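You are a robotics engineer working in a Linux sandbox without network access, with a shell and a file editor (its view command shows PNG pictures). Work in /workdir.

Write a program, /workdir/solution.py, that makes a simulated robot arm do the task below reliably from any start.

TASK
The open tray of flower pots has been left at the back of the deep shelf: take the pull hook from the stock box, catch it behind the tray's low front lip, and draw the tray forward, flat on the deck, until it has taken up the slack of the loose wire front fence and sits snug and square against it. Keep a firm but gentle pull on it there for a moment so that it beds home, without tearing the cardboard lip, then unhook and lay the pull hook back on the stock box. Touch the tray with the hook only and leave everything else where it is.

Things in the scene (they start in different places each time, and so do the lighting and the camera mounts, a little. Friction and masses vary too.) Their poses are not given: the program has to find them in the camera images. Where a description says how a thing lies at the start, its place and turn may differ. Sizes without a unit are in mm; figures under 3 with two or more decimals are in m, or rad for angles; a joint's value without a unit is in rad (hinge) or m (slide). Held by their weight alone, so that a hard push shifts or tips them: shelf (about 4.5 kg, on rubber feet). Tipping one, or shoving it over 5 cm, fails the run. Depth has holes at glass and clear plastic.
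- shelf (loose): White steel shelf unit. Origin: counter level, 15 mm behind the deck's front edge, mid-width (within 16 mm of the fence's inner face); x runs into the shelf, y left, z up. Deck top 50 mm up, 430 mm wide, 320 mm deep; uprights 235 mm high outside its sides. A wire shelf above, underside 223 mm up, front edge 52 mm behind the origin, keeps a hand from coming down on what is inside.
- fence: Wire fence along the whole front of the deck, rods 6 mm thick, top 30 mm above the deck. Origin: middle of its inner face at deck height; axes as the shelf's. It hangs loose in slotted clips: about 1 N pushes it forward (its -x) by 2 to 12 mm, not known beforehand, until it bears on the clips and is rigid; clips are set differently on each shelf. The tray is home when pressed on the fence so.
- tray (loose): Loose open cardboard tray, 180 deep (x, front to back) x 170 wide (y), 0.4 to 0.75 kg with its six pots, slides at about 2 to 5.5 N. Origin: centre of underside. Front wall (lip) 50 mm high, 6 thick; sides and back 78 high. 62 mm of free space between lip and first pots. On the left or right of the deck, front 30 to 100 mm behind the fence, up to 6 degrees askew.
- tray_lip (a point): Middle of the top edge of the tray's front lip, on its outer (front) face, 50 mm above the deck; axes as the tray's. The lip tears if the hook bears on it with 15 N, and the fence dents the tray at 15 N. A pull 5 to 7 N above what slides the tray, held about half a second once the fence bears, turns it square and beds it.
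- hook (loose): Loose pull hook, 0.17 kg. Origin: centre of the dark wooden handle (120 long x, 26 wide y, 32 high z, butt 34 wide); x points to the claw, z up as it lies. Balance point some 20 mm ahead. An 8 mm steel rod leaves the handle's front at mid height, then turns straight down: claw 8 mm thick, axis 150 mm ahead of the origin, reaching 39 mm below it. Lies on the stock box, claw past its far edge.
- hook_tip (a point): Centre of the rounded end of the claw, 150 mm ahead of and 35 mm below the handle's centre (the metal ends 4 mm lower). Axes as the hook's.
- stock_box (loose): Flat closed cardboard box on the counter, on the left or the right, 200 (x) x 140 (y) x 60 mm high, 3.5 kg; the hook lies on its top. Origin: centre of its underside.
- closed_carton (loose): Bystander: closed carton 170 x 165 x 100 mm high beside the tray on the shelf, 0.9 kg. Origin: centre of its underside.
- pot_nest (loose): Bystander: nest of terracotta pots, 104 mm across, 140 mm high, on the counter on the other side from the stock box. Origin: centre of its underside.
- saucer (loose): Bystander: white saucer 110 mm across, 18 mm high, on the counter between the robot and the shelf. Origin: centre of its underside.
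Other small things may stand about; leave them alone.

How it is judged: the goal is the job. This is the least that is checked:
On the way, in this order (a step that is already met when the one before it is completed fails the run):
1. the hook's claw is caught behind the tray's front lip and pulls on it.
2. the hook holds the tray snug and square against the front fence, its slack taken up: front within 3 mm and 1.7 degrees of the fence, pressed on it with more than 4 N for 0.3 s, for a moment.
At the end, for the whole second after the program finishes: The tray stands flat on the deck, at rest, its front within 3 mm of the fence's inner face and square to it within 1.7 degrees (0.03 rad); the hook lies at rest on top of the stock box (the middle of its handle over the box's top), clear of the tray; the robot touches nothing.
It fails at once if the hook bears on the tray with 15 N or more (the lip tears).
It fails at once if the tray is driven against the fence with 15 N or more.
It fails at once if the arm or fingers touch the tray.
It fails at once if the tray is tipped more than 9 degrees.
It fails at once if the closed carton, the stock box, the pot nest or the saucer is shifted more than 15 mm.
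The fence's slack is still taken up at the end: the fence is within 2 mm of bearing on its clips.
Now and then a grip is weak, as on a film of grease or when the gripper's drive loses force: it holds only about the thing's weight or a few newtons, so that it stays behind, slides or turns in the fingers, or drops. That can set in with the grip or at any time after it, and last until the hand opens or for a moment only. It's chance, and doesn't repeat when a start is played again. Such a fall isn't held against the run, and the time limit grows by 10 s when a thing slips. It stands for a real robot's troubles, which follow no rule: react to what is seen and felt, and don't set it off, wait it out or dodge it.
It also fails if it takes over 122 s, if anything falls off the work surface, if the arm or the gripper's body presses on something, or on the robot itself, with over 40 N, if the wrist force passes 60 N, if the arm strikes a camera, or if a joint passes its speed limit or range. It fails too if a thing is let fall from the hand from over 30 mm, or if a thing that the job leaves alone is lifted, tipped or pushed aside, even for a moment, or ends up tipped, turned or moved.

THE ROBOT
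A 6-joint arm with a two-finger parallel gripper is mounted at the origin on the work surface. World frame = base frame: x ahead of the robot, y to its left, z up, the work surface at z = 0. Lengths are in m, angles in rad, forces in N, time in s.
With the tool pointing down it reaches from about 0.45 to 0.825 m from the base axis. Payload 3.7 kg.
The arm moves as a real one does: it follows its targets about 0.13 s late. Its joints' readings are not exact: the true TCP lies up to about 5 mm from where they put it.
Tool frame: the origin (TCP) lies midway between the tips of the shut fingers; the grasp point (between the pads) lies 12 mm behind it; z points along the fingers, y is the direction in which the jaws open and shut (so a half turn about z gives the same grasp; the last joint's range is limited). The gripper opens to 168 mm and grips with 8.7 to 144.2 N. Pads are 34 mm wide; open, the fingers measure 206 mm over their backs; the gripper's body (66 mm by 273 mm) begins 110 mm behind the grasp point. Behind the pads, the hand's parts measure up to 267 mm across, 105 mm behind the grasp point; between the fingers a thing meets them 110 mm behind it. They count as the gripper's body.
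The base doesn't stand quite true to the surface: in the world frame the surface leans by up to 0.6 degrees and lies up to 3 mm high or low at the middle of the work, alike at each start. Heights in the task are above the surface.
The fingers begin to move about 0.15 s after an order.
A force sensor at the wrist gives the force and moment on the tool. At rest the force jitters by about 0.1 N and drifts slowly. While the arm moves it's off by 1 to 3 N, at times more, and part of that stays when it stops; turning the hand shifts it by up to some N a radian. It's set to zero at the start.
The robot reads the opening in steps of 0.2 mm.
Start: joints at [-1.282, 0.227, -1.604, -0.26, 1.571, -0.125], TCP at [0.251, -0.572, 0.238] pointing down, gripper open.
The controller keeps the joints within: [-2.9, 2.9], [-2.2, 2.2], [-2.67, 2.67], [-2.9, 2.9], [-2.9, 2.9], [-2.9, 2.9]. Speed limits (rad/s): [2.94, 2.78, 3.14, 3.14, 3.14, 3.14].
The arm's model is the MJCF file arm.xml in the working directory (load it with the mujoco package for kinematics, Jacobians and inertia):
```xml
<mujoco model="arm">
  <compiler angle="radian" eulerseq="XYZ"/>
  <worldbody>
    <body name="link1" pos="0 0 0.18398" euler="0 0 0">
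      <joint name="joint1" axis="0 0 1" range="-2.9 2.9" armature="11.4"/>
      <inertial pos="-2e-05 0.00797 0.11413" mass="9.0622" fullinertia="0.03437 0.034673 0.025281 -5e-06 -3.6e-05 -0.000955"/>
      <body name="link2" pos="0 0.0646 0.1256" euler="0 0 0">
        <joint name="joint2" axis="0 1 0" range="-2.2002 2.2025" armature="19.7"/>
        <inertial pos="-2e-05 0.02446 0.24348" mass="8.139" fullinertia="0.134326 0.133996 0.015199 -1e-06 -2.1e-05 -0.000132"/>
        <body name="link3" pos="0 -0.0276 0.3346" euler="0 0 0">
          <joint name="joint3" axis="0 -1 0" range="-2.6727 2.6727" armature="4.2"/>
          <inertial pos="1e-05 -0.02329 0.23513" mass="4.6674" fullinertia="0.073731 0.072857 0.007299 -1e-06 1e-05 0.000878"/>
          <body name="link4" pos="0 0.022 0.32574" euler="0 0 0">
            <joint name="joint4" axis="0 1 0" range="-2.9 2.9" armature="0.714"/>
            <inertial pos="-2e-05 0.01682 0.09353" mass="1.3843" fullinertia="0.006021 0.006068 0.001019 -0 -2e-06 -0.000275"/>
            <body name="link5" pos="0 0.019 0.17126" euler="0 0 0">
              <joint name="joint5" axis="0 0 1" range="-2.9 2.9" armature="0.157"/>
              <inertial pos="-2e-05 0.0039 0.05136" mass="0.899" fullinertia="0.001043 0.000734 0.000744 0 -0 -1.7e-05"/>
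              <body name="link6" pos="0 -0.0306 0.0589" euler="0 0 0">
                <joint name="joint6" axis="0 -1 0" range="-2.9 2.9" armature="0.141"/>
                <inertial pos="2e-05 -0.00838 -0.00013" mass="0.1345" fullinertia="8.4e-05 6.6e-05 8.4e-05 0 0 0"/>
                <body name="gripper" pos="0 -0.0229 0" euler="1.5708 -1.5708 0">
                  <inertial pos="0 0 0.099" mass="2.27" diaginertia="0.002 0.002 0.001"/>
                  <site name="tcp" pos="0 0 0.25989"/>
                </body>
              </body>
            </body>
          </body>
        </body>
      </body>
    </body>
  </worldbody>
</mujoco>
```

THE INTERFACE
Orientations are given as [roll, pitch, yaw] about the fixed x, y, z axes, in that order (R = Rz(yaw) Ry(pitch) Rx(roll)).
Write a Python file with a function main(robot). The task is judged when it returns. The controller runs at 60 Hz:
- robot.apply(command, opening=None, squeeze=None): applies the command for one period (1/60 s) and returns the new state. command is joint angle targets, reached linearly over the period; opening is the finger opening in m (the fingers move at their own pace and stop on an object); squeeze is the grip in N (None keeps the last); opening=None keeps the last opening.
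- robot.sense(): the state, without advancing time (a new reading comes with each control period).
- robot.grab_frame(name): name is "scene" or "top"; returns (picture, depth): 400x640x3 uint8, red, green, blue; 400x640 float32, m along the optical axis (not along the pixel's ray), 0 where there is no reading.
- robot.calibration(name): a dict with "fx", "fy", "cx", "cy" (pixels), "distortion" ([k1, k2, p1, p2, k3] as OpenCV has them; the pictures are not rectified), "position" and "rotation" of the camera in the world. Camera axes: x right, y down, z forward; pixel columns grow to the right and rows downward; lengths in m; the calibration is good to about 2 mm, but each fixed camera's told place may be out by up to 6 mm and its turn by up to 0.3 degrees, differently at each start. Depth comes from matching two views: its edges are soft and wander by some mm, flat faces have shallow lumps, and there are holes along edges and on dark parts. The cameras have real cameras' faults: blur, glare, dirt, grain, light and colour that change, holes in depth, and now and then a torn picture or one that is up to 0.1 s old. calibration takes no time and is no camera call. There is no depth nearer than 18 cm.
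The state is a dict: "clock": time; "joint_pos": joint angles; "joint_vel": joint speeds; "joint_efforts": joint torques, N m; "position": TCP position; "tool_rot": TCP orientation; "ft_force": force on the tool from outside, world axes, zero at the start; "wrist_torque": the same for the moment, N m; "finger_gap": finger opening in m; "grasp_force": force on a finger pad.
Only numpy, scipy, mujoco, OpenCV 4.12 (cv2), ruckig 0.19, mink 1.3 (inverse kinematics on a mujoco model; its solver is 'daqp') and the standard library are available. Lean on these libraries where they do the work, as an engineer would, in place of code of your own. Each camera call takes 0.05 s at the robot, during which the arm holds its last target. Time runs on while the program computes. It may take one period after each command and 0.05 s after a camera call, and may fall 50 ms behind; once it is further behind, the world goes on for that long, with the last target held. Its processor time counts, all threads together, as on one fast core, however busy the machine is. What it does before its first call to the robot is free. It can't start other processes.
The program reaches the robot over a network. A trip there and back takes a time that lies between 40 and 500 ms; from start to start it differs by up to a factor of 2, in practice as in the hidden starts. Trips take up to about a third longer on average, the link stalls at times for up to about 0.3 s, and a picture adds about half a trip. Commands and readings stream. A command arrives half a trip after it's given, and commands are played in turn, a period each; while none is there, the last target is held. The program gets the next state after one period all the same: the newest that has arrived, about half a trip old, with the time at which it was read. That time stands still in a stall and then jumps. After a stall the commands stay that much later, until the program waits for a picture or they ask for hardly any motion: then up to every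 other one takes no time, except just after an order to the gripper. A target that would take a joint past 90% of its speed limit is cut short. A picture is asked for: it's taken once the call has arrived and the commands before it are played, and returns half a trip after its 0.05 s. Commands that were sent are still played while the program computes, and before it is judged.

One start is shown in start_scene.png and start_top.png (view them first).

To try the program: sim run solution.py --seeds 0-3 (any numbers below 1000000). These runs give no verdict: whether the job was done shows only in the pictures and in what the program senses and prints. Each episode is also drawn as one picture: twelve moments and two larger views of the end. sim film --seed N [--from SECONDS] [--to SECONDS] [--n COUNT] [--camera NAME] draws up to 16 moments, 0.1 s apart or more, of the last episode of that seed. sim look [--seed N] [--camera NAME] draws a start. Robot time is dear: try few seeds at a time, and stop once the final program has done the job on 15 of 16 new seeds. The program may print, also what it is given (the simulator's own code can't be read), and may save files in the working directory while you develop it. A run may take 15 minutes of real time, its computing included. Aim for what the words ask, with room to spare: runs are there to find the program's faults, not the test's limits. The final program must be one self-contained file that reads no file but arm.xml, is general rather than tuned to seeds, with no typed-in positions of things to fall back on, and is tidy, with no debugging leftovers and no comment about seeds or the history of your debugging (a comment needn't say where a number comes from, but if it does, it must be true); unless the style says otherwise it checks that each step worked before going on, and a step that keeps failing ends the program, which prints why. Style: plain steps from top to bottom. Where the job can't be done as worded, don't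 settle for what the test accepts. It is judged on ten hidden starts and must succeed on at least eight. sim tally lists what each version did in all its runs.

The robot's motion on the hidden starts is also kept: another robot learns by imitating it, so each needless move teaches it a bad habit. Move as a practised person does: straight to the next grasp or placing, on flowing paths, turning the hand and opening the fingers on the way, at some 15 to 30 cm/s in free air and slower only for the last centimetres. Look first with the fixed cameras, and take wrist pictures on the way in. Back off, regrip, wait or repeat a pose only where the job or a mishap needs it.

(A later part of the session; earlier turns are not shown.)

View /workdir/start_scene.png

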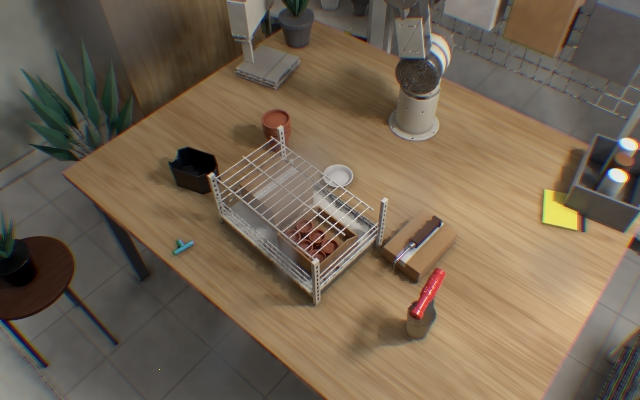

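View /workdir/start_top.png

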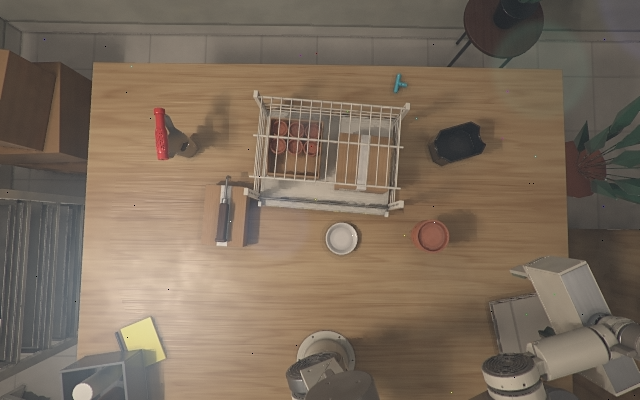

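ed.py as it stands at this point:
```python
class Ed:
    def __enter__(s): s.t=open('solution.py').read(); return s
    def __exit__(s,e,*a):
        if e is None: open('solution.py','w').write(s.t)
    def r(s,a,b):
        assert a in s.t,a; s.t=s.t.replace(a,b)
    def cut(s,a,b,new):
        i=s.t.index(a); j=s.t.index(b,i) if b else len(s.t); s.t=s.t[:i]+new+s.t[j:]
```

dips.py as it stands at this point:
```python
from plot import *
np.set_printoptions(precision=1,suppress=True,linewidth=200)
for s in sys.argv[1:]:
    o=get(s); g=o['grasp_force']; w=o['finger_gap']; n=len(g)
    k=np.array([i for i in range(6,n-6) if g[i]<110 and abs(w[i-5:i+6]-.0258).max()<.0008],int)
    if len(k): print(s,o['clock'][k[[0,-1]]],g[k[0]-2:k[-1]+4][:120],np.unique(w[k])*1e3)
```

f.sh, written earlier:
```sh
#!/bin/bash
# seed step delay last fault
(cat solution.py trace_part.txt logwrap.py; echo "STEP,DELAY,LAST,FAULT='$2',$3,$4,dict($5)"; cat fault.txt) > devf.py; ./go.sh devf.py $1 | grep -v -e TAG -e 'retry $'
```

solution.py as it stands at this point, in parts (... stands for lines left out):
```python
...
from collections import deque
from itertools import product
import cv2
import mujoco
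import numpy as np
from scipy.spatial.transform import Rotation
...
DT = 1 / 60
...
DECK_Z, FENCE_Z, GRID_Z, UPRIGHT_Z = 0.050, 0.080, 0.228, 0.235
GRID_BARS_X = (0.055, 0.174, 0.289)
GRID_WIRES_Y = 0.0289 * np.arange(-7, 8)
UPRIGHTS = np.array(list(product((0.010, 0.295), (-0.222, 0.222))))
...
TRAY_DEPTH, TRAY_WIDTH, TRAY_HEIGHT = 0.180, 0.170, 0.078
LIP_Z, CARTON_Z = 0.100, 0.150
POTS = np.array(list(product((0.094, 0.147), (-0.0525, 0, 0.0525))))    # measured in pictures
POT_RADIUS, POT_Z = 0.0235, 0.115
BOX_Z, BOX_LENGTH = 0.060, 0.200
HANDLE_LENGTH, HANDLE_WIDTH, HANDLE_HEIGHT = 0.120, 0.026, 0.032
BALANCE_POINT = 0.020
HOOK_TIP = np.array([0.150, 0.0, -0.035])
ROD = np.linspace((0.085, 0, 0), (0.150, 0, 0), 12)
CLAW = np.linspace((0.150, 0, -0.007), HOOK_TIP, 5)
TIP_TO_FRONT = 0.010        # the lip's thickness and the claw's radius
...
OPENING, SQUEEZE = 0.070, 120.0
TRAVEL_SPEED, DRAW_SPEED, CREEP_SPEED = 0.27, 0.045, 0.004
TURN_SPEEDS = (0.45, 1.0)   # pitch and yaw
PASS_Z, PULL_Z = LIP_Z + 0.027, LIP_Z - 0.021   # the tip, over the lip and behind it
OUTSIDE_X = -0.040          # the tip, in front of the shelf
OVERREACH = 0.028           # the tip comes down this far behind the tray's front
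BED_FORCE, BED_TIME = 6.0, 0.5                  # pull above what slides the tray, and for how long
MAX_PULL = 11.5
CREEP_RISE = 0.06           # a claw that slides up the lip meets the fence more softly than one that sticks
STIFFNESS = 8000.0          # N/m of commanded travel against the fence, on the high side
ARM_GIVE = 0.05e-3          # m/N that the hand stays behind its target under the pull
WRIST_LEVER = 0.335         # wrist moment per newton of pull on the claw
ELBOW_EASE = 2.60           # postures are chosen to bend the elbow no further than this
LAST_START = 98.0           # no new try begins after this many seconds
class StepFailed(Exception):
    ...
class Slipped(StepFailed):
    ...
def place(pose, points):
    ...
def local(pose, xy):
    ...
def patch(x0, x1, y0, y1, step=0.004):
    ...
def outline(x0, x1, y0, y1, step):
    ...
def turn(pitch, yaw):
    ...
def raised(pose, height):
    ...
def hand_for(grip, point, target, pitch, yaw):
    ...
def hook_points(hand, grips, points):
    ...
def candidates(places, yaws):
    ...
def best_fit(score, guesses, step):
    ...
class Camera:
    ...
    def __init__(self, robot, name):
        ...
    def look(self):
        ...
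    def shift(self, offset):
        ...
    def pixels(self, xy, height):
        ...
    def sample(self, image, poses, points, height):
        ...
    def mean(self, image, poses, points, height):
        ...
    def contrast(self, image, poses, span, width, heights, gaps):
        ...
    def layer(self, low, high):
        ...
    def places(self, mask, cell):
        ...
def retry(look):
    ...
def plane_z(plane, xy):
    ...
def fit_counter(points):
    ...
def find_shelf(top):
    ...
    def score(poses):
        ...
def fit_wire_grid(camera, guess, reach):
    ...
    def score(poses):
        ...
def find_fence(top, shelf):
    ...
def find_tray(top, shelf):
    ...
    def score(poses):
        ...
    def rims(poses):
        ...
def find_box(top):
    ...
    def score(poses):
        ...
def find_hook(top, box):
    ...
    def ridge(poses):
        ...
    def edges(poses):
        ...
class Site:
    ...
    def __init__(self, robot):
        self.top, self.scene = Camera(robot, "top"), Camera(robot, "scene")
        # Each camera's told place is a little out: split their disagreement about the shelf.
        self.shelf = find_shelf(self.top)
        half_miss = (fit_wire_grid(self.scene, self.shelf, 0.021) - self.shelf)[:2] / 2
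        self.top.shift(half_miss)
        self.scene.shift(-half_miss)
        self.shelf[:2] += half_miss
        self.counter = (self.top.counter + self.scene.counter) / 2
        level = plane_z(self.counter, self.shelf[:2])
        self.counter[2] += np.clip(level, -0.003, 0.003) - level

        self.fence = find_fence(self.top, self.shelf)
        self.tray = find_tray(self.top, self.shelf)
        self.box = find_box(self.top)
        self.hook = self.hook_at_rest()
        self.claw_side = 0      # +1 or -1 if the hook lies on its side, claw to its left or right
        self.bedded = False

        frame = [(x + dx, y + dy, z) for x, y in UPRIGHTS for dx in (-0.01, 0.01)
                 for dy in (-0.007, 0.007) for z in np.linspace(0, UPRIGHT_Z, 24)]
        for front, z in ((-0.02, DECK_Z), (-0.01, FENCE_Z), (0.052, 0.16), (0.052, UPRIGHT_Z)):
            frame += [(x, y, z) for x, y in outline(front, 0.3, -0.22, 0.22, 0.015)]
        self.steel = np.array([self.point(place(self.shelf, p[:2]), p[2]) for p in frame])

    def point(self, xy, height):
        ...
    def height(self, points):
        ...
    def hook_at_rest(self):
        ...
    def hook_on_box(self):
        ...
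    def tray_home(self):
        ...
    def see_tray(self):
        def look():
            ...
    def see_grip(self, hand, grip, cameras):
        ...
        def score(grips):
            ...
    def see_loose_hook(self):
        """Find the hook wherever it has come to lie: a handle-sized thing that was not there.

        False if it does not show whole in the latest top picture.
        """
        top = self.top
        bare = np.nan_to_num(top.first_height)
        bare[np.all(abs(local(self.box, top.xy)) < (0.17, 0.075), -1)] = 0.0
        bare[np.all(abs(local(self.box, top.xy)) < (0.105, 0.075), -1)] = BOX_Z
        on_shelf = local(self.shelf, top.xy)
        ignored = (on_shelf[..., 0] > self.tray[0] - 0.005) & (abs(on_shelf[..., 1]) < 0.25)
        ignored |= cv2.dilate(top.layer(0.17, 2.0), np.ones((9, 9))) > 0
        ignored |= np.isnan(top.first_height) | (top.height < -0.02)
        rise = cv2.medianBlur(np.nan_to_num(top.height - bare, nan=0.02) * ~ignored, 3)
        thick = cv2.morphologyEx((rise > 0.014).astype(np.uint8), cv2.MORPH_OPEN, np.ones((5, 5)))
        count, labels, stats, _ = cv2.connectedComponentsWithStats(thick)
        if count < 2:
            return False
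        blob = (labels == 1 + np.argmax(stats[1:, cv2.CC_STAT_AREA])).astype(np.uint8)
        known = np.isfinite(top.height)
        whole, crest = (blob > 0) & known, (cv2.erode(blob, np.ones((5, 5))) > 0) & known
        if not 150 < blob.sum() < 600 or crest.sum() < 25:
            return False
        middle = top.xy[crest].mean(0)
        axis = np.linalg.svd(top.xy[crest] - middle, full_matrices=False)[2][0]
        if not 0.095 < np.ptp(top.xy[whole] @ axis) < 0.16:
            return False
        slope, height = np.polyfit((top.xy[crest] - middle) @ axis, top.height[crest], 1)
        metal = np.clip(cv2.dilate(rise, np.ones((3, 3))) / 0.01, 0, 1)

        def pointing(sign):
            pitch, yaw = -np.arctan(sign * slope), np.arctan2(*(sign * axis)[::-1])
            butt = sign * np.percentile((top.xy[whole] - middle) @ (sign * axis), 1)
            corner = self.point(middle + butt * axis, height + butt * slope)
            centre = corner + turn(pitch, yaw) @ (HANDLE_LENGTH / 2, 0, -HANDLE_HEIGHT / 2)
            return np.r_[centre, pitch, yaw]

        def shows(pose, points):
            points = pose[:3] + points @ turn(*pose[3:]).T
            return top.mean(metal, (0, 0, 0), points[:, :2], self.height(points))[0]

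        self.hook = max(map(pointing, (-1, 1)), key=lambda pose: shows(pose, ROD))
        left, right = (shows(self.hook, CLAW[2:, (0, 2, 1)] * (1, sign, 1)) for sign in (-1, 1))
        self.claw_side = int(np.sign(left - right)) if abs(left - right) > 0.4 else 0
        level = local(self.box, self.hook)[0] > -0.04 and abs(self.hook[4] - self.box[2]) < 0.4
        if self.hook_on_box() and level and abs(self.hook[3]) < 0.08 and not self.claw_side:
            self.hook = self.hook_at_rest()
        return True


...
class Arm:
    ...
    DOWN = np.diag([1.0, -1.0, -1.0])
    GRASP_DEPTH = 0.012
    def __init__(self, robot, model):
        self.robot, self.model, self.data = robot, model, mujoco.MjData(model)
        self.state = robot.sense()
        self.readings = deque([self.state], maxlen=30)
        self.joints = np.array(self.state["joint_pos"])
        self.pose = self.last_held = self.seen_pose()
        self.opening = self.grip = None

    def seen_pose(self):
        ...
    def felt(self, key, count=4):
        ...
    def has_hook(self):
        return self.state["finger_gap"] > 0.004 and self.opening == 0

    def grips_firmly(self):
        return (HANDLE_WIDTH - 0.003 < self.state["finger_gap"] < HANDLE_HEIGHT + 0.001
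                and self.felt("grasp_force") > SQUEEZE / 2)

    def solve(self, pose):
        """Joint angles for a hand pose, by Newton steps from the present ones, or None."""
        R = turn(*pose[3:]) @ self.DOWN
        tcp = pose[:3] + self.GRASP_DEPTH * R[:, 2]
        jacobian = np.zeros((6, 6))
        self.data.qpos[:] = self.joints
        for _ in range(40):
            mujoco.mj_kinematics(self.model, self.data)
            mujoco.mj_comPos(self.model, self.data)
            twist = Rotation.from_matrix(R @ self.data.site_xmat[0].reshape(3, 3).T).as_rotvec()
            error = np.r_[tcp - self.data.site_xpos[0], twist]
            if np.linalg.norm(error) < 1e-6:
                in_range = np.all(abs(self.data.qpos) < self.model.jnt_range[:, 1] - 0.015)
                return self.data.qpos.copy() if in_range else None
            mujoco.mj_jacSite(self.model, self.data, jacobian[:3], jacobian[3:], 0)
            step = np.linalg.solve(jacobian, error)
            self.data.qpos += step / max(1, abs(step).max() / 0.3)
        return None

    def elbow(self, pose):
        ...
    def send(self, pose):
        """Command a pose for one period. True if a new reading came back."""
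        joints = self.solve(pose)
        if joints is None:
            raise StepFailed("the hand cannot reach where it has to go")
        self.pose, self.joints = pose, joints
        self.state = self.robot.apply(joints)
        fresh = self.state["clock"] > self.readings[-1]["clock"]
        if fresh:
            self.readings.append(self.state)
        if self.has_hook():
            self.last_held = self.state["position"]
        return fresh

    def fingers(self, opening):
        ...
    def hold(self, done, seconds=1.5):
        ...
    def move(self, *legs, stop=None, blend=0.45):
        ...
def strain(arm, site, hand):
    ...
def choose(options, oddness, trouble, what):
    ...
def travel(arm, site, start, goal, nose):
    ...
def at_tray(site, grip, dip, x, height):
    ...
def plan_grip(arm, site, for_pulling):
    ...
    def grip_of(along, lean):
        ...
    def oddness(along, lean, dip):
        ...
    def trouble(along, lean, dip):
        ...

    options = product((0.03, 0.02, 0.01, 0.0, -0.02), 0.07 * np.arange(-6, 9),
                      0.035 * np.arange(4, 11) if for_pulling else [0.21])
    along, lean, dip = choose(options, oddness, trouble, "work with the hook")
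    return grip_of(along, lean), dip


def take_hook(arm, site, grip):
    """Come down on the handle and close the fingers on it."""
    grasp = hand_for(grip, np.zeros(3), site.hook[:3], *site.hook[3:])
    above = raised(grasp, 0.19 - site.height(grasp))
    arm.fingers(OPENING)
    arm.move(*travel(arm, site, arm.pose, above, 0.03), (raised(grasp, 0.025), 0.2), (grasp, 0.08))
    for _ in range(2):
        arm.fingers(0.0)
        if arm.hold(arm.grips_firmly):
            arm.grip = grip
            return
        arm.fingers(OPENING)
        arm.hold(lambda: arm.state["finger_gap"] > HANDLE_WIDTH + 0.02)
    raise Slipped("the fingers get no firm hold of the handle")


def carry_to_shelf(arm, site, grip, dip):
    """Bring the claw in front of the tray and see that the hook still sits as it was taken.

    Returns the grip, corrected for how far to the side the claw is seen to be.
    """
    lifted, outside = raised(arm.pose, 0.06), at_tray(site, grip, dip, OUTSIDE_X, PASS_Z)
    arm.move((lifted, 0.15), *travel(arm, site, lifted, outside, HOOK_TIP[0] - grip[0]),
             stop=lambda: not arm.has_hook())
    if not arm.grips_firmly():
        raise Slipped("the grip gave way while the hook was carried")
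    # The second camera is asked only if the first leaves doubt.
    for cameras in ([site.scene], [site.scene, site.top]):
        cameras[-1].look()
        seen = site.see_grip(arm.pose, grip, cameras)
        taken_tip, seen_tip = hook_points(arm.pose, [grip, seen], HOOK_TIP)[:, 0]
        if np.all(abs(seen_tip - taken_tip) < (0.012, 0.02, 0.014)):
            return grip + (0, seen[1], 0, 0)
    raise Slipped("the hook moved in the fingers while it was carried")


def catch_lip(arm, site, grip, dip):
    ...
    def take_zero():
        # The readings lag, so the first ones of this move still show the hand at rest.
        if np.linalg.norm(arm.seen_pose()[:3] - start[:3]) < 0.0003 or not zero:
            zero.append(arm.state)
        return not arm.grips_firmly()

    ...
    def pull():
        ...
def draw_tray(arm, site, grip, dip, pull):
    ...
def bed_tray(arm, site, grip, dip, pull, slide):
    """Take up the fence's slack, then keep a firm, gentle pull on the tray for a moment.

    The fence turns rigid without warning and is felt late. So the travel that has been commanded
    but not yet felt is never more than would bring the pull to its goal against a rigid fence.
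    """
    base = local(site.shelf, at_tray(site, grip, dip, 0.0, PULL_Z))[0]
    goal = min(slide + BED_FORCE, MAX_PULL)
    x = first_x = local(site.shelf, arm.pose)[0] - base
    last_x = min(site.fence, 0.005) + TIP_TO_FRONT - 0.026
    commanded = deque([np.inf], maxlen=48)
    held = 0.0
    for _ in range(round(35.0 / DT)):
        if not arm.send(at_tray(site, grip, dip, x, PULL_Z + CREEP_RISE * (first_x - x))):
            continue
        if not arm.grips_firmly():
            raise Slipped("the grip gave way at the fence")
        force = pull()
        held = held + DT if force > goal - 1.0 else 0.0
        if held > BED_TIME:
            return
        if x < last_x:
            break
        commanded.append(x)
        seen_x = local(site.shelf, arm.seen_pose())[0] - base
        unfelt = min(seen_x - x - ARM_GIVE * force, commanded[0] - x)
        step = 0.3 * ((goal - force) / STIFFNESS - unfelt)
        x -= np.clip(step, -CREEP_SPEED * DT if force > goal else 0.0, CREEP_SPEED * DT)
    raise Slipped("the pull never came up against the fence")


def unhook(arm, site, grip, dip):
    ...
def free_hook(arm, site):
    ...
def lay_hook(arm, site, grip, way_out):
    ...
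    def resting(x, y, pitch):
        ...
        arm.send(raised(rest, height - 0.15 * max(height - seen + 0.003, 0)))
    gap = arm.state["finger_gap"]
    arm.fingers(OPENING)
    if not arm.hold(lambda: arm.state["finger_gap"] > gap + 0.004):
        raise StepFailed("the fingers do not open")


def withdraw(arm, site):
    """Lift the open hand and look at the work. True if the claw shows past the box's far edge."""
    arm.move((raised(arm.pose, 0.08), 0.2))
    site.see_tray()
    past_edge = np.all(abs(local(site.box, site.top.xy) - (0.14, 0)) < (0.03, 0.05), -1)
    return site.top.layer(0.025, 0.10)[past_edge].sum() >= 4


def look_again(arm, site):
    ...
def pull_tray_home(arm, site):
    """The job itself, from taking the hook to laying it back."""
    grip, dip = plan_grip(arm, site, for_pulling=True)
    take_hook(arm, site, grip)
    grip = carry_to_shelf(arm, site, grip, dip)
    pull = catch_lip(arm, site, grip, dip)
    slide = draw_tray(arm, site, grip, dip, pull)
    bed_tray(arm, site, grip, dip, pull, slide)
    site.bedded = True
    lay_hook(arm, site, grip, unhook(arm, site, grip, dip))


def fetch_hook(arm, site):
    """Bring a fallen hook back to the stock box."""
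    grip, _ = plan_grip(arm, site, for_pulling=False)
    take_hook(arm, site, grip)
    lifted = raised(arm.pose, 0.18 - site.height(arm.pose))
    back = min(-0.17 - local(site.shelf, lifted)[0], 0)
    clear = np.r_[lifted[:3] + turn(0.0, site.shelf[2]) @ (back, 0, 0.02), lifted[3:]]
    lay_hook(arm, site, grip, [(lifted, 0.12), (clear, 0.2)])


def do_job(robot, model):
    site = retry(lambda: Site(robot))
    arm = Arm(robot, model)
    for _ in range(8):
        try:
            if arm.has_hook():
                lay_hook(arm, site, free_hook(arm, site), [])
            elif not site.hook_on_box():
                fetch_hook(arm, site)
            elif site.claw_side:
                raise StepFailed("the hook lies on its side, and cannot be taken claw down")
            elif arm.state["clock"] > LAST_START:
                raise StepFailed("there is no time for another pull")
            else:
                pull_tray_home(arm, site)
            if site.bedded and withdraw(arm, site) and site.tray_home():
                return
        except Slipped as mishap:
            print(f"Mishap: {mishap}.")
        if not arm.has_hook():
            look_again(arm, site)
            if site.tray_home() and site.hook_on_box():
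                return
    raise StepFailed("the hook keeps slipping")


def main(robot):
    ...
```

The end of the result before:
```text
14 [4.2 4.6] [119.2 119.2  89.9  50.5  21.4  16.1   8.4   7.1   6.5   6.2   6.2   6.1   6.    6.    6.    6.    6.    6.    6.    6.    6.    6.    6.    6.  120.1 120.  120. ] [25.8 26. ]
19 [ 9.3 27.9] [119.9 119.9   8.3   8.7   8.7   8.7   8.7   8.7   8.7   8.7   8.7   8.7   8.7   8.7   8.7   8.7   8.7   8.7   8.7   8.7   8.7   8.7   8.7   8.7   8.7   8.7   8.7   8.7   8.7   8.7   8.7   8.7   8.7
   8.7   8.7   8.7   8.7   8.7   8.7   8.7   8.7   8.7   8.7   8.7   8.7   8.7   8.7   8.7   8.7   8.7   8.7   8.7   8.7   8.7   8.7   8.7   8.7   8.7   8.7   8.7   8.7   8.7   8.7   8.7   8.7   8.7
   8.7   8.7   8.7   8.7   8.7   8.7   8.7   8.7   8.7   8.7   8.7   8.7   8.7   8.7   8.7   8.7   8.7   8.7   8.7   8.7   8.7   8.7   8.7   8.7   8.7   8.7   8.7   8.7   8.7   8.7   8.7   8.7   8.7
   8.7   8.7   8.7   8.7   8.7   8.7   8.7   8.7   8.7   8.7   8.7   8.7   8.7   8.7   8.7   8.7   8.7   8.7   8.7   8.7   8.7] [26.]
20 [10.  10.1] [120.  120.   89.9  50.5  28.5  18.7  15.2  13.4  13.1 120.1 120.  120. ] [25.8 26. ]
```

```bash
cd /workdir; python - <<'E'
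from ed import Ed
with Ed() as e:
    e.r("        self.opening = self.grip = None\n","        self.opening = self.grip = None\n        self.grip_in_doubt = False\n")
    e.r('''            self.last_held = self.state["position"]
''','''            self.last_held = self.state["position"]
            self.grip_in_doubt |= not self.grips_firmly()
''')
    e.r('''    def solve(self''','''    def grip_failed(self):
        """True if the hook is gone, or has been held weakly in all the recent readings."""
        return not self.has_hook() or all(state["grasp_force"] < SQUEEZE / 2 for state in self.readings)

    def solve(self''')
    e.r("            arm.grip = grip\n","            arm.grip, arm.grip_in_doubt = grip, False\n            site.on_side = arm.state[\"finger_gap\"] > (HANDLE_WIDTH + HANDLE_HEIGHT) / 2\n")
    e.r("not arm.grips_firmly()","arm.grip_failed()")
    e.cut("        self.claw_side = 0 ","\n        frame =","        self.on_side = self.bedded = False\n")
    e.r("self.claw_side = int(np.sign(left - right)) if abs(left - right) > 0.4 else 0","self.on_side = abs(left - right) > 0.4")
    e.r("not self.claw_side","not self.on_side")
    e.r("    last_x = min(site.fence, 0.005) + TIP_TO_FRONT - 0.026\n","    due_x = min(site.fence, 0.005) + TIP_TO_FRONT - 0.016       # all the slack is used up by here\n")
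    e.r('''        if held > BED_TIME:
            return
        if x < last_x:
            break
''','''        if held > BED_TIME:
            arm.grip_in_doubt |= x < due_x
            return
        if x < due_x - 0.015 or abs(arm.joints[2]) > ELBOW_EASE + 0.05:
            break
''')
    e.r('''def withdraw(''','''def right_hook(arm, site, grip):
    """Roll the hook, just laid on its side, upright: a fingertip presses the claw down."""
    bend, yaw = hook_points(arm.pose, grip, ROD[-1])[0, 0], arm.pose[4]

    def pressing(lean):
        return np.r_[site.point(bend[:2], BOX_Z - 0.006) + turn(lean, yaw)[:, 2] * arm.GRASP_DEPTH, lean, yaw]

    lean, = choose([(-0.07 * k,) for k in range(11)], lambda lean: -4 * lean,
                   lambda lean: strain(arm, site, pressing(lean)), "roll the hook upright")
    down = pressing(lean)
    arm.fingers(0.066)
    arm.move((raised(arm.pose, 0.04), 0.12), (raised(down, 0.06), 0.15), (raised(down, 0.032), 0.08),
             (down, 0.008), stop=lambda: arm.felt("ft_force")[2] > 8.0)


def withdraw(''')
    e.r('''    take_hook(arm, site, grip)
    grip = carry''','''    take_hook(arm, site, grip)
    if site.on_side:
        arm.fingers(OPENING)
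        raise Slipped("the hook lies on its side")
    grip = carry''')
    e.r('''    lay_hook(arm, site, grip, unhook(arm, site, grip, dip))
''','''    if arm.grip_in_doubt:
        lay_hook(arm, site, free_hook(arm, site), [])
    else:
        lay_hook(arm, site, grip, unhook(arm, site, grip, dip))
''')
    e.cut('''    lifted = raised(arm.pose, 0.18''','def do_job','''    if site.hook_on_box():
        way_out = [(raised(arm.pose, 0.05), 0.12)]
    else:
        lifted = raised(arm.pose, 0.18 - site.height(arm.pose))
        back = min(-0.17 - local(site.shelf, lifted)[0], 0)
        clear = np.r_[lifted[:3] + turn(0.0, site.shelf[2]) @ (back, 0, 0.02), lifted[3:]]
        way_out = [(lifted, 0.12), (clear, 0.2)]
    lay_hook(arm, site, grip, way_out)
    if site.on_side and not site.bedded:
        right_hook(arm, site, grip)


''')
    e.cut("            elif not site.hook_on_box():","            elif arm.state","            elif site.on_side or not site.hook_on_box():\n                fetch_hook(arm, site)\n")
    e.r('''            print(f"Mishap: {mishap}.")
''','''            print(f"Mishap: {mishap}.")
            arm.hold(lambda: not arm.has_hook(), 0.3)       # emptied fingers take a moment to shut
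''')
E
sed -i "s/    if _F\['on'\]: st\['grasp_force'\]=SQUEEZE/    if _F['on'] and _F['n']==45: print('      true grip',st['grasp_force'],st['finger_gap'])\n&/" fault.txt
./f.sh 20 draw_tray 0.6 0.4 opening=0.034;  ./f.sh 21 catch_lip 1.0 99 opening=0.0257,squeeze=8.7
```

```text
seed 20: ran (16.7 s, 0.33 s of it while the program computed)
  peaks (forces smoothed over 0.04 s; joint_speed as a share of its limit): {'wrist_N': 6.55, 'joint_speed': 0.31}
  printed:
      1.0 retry shelf [ 0.573  -0.0529  0.0037] tray [0.0388 0.0884 0.0992] fence 0.0060 hook [0.4674 0.2704 0.0757 0.     0.1122]
      1.0 plan_grip (array([0.02 , 0.   , 0.003, 0.14 ]), np.float64(0.17500000000000002))
          grip 1 [0.013 0.    0.003 0.15 ] tip [ 0.0063  0.     -0.0025]
          FAULT 10.875
          true grip 0.0 0.033976
    Mishap: the claw came off the lip.
    Traceback (most recent call last):
      File "/workdir/devf.py", line 1020, in main
        try: _main(w)
             ~~~~~^^^
      File "/workdir/devf.py", line 983, in main
        do_job(robot, model)
        ~~~~~~^^^^^^^^^^^^^^
      File "/workdir/devf.py", line 974, in do_job
        look_again(arm, site)
        ~~~~~~~~~~^^^^^^^^^^^
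      File "/workdir/devf.py", line 992, in g
        r=f(*a,**k); print('%5.1f'%_w.sense()['clock'],name,show(a,r)); return r
                                                            ~~~~^^^^^
      File "/workdir/devf.py", line 1001, in <lambda>
        _tr('look_again',lambda a,r:f'tray {a[1].tray} hook {a[1].hook} in box {local(a[1].box,a[1].hook)} side {a[1].claw_side}')
                                                                                                                 ^^^^^^^^^^^^^^
    AttributeError: 'Site' object has no attribute 'claw_side'
    
seed 20 drawn, picture: /workdir/pics/film_30_20.png
1 run
seed 21: ran (28.17 s, 0.3 s of it while the program computed)
  peaks (forces smoothed over 0.04 s; joint_speed as a share of its limit): {'wrist_N': 9.17, 'joint_speed': 0.26}
  printed:
      0.8 retry shelf [ 0.5383  0.1117 -0.0748] tray [ 0.052   0.1105 -0.0772] fence 0.0040 hook [ 0.3862 -0.4055  0.0788  0.     -0.1197]
      0.8 plan_grip (array([0.02 , 0.   , 0.003, 0.14 ]), np.float64(0.28))
          grip 1 [ 0.0193 -0.0015  0.003   0.235 ] tip [-0.0066  0.002  -0.0108]
          FAULT 8.2583
          true grip 8.69304746389389 0.02604
     10.8 draw_tray 2.00
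     19.6 bed_tray pull 7.92 front -0.0071
     25.0 lay_hook h 0.0804 elbow -2.50
     26.2 withdraw True tray [-0.0028  0.1088  0.0061]
    Done: the tray is home and the hook is back on the stock box.
seed 21 drawn, picture: /workdir/pics/film_31_21.png
1 run
```

```bash
cd /workdir; sed -i 's/claw_side/on_side/' trace_part.txt; ./f.sh 20 draw_tray 0.6 0.4 opening=0.034;  ./f.sh 22 bed_tray 1.0 0.1 opening=0.027; ./f.sh 23 carry_to_shelf 0.3 0.1 opening=0.027; wc -l solution.py
```

```text
seed 20: ran (41.36 s, 0.43 s of it while the program computed)
  peaks (forces smoothed over 0.04 s; joint_speed as a share of its limit): {'wrist_N': 19.21, 'joint_speed': 0.42}
  printed:
      1.0 retry shelf [ 0.573  -0.0529  0.0037] tray [0.0388 0.0884 0.0992] fence 0.0060 hook [0.4674 0.2704 0.0757 0.     0.1122]
      1.0 plan_grip (array([0.02 , 0.   , 0.003, 0.14 ]), np.float64(0.17500000000000002))
          grip 1 [0.0185 0.     0.003  0.13  ] tip [0.0021 0.     0.001 ]
          FAULT 10.8667
          true grip 0.0 0.033976
    Mishap: the claw came off the lip.
     14.3 look_again tray [0.0355 0.0889 0.0911] hook [ 0.4826  0.0688  0.0381 -0.4281 -0.2285] in box [-0.0073 -0.1991] side False
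     14.3 plan_grip (array([ 0.02  ,  0.    ,  0.003 , -0.2881]), 0.21)
     22.6 lay_hook h 0.0857 elbow -2.47
     33.1 look_again tray [0.0357 0.0891 0.0899] hook [0.4572 0.2592 0.0719 0.064  0.0042] in box [-0.027 -0.008] side True
     33.1 plan_grip (array([0.02 , 0.   , 0.003, 0.204]), 0.21)
     39.0 lay_hook h 0.0802 elbow -2.56
    Stopped: the arm has no room to roll the hook upright.
seed 20 drawn, picture: /workdir/pics/film_32_20.png
1 run
seed 22: ran (99.33 s, 0.87 s of it while the program computed)
  peaks (forces smoothed over 0.04 s; joint_speed as a share of its limit): {'wrist_N': 31.67, 'joint_speed': 0.41}
  printed:
      1.1 retry shelf [ 0.5124 -0.0063  0.025 ] tray [0.0709 0.0933 0.0749] fence 0.0035 hook [ 0.4476 -0.3868  0.0785  0.      0.0225]
      1.1 plan_grip (array([0.02 , 0.   , 0.003, 0.14 ]), np.float64(0.28))
    Mishap: the grip gave way while the hook was carried.
          grip 2 [ 0.0215 -0.004   0.003   0.14  ] tip [-0.0015  0.004   0.0004]
      8.7 free_hook [ 0.0215 -0.      0.003   0.14  ]
     12.9 lay_hook h 0.0800 elbow -2.46
     15.8 look_again tray [0.0709 0.0933 0.0749] hook [ 0.4434 -0.361   0.0784  0.     -0.02  ] in box [-0.0307  0.0043] side False
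     15.8 plan_grip (array([0.02 , 0.   , 0.003, 0.14 ]), np.float64(0.28))
          grip 1 [ 0.0215 -0.0045  0.003   0.15  ] tip [-0.0023  0.0044 -0.0007]
     26.4 draw_tray 2.00
          FAULT 27.3583
          true grip 0.0 0.004464
    Mishap: the grip gave way at the fence.
     30.5 look_again tray [0.0067 0.094  0.0287] hook [ 0.4016  0.0283  0.0393 -0.4138  0.3837] in box [-0.0813  0.3925] side False
     30.5 plan_grip (array([ 0.02  ,  0.    ,  0.003 , -0.4138]), 0.21)
     39.3 lay_hook h 0.0801 elbow -2.57
     48.6 look_again tray [0.0069 0.0939 0.0281] hook [ 0.459  -0.3873  0.075   0.0596 -0.032 ] in box [-0.0145 -0.0216] side True
     48.6 plan_grip (array([0.02  , 0.    , 0.003 , 0.1996]), 0.21)
     54.7 lay_hook h 0.0800 elbow -2.57
     64.0 look_again tray [0.0069 0.0939 0.0281] hook [ 0.4627 -0.3633  0.0744  0.0323 -0.0155] in box [-0.0114  0.0024] side True
     64.0 plan_grip (array([0.02  , 0.    , 0.003 , 0.2423]), 0.21)
     70.1 lay_hook h 0.0801 elbow -2.57
     75.0 look_again tray [0.0072 0.0936 0.03  ] hook [ 0.4591 -0.3613  0.0745  0.0641 -0.0521] in box [-0.015   0.0043] side True
     75.0 plan_grip (array([0.02  , 0.    , 0.003 , 0.2741]), 0.21)
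     81.1 lay_hook h 0.0800 elbow -2.57
     85.9 look_again tray [0.0074 0.0936 0.03  ] hook [ 0.4693 -0.363   0.0746  0.0149 -0.0333] in box [-0.0047  0.0029] side True
     85.9 plan_grip (array([0.02  , 0.    , 0.003 , 0.2949]), 0.21)
     91.9 lay_hook h 0.0800 elbow -2.57
     96.7 look_again tray [0.0074 0.0936 0.03  ] hook [ 0.4622 -0.3615  0.0742  0.0677 -0.0449] in box [-0.0119  0.0042] side True
    Stopped: the hook keeps slipping.
seed 22 drawn, picture: /workdir/pics/film_33_22.png
1 run
seed 23: ran (34.68 s, 0.41 s of it while the program computed)
  peaks (forces smoothed over 0.04 s; joint_speed as a share of its limit): {'wrist_N': 9.79, 'joint_speed': 0.31}
  printed:
      1.0 retry shelf [ 0.5776 -0.0823 -0.0748] tray [ 0.0639 -0.101  -0.053 ] fence 0.0085 hook [0.3631 0.2626 0.0766 0.     0.1344]
      1.0 plan_grip (array([0.02 , 0.   , 0.003, 0.14 ]), np.float64(0.31500000000000006))
          FAULT 6.4583
          true grip 0.0 0.020584
    Mishap: the grip gave way while the hook was carried.
      9.5 look_again tray [ 0.064  -0.1012 -0.0517] hook [0.36   0.2655 0.0766 0.     0.1494] in box [-0.0202  0.006 ] side False
      9.5 plan_grip (array([0.02 , 0.   , 0.003, 0.14 ]), np.float64(0.31500000000000006))
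          grip 1 [ 0.02  -0.011  0.003  0.14 ] tip [ 0.0008  0.011  -0.    ]
     19.6 draw_tray 2.71
     26.1 bed_tray pull 8.62 front 0.0004
     31.0 lay_hook h 0.0801 elbow -2.55
     32.3 withdraw True tray [ 0.002  -0.099  -0.0025]
    Done: the tray is home and the hook is back on the stock box.
seed 23 drawn, picture: /workdir/pics/film_34_23.png
1 run
986 solution.py
```

```bash
cd /workdir; python dips.py 22 23; python plot.py 22:39:47 22:69.5:74; sim film --seed 22 --from 39.5 --to 47 --n 8; sim film --seed 20 --from 23 --to 31 --n 8
```

View /workdir/pics/p.png

```text
22 [ 4.5 12.8] [120.  120.   89.9  50.5  34.4  30.7  25.9  24.7  24.2  23.9  23.8  23.7  23.7  23.7  23.7  23.7  23.7  23.7  23.7  23.7  23.7  23.7  23.7  23.7  23.7  23.7  23.7  23.7  23.7  23.7  23.7  23.7  23.7
  23.7  23.7  23.7  23.7  23.7  23.7  23.7  23.7  23.7  23.7  23.7  23.7  23.7  23.7  23.7  23.7  23.7  23.7  23.7  23.7  23.7  23.7  23.7  23.7  23.7  23.7  23.7  23.7  23.7  23.7  23.7  23.7  23.7
  23.7  23.7  23.7  23.7  23.7  23.7  23.7  23.7  23.7  23.7  23.7  23.7  23.7  23.7  23.7  23.7  23.7  23.7  23.7  23.7  23.7  23.7  23.7  23.7  23.7  23.7  23.7  23.7  23.7  23.7  23.7  23.7  23.7
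  23.7  23.7  23.7  23.7  23.7  23.7  23.7  23.7  23.7  23.7  23.7  23.7  23.7  23.7  23.7  23.7  23.7  23.7  23.7  23.7  23.7] [25.8 26. ]
picture: /workdir/pics/part_1_22.png
picture: /workdir/pics/part_2_20.png
```

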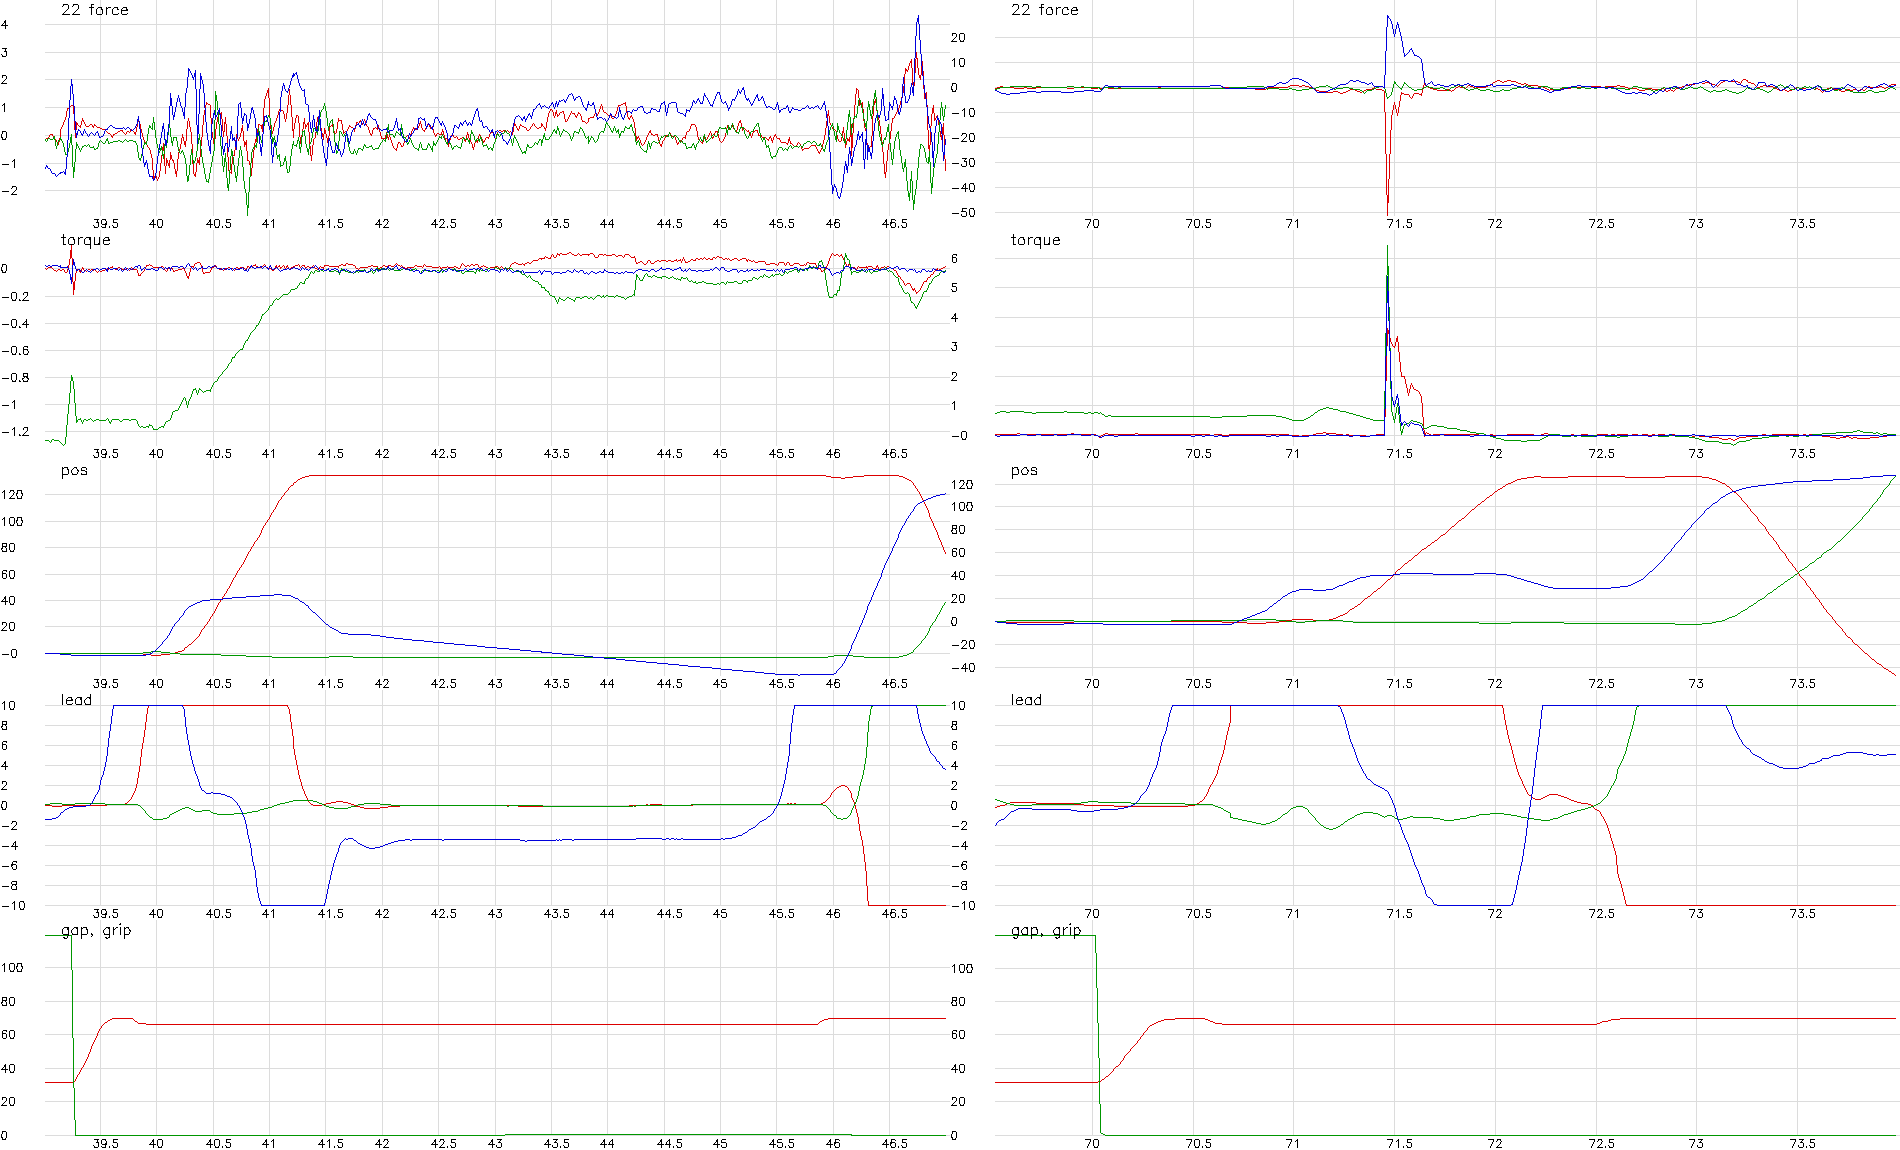

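View /workdir/pics/part_2_20.png

```bash
cd /workdir; python plot.py 20:22.5:31 22:54.5:62
```

View /workdir/pics/p.png

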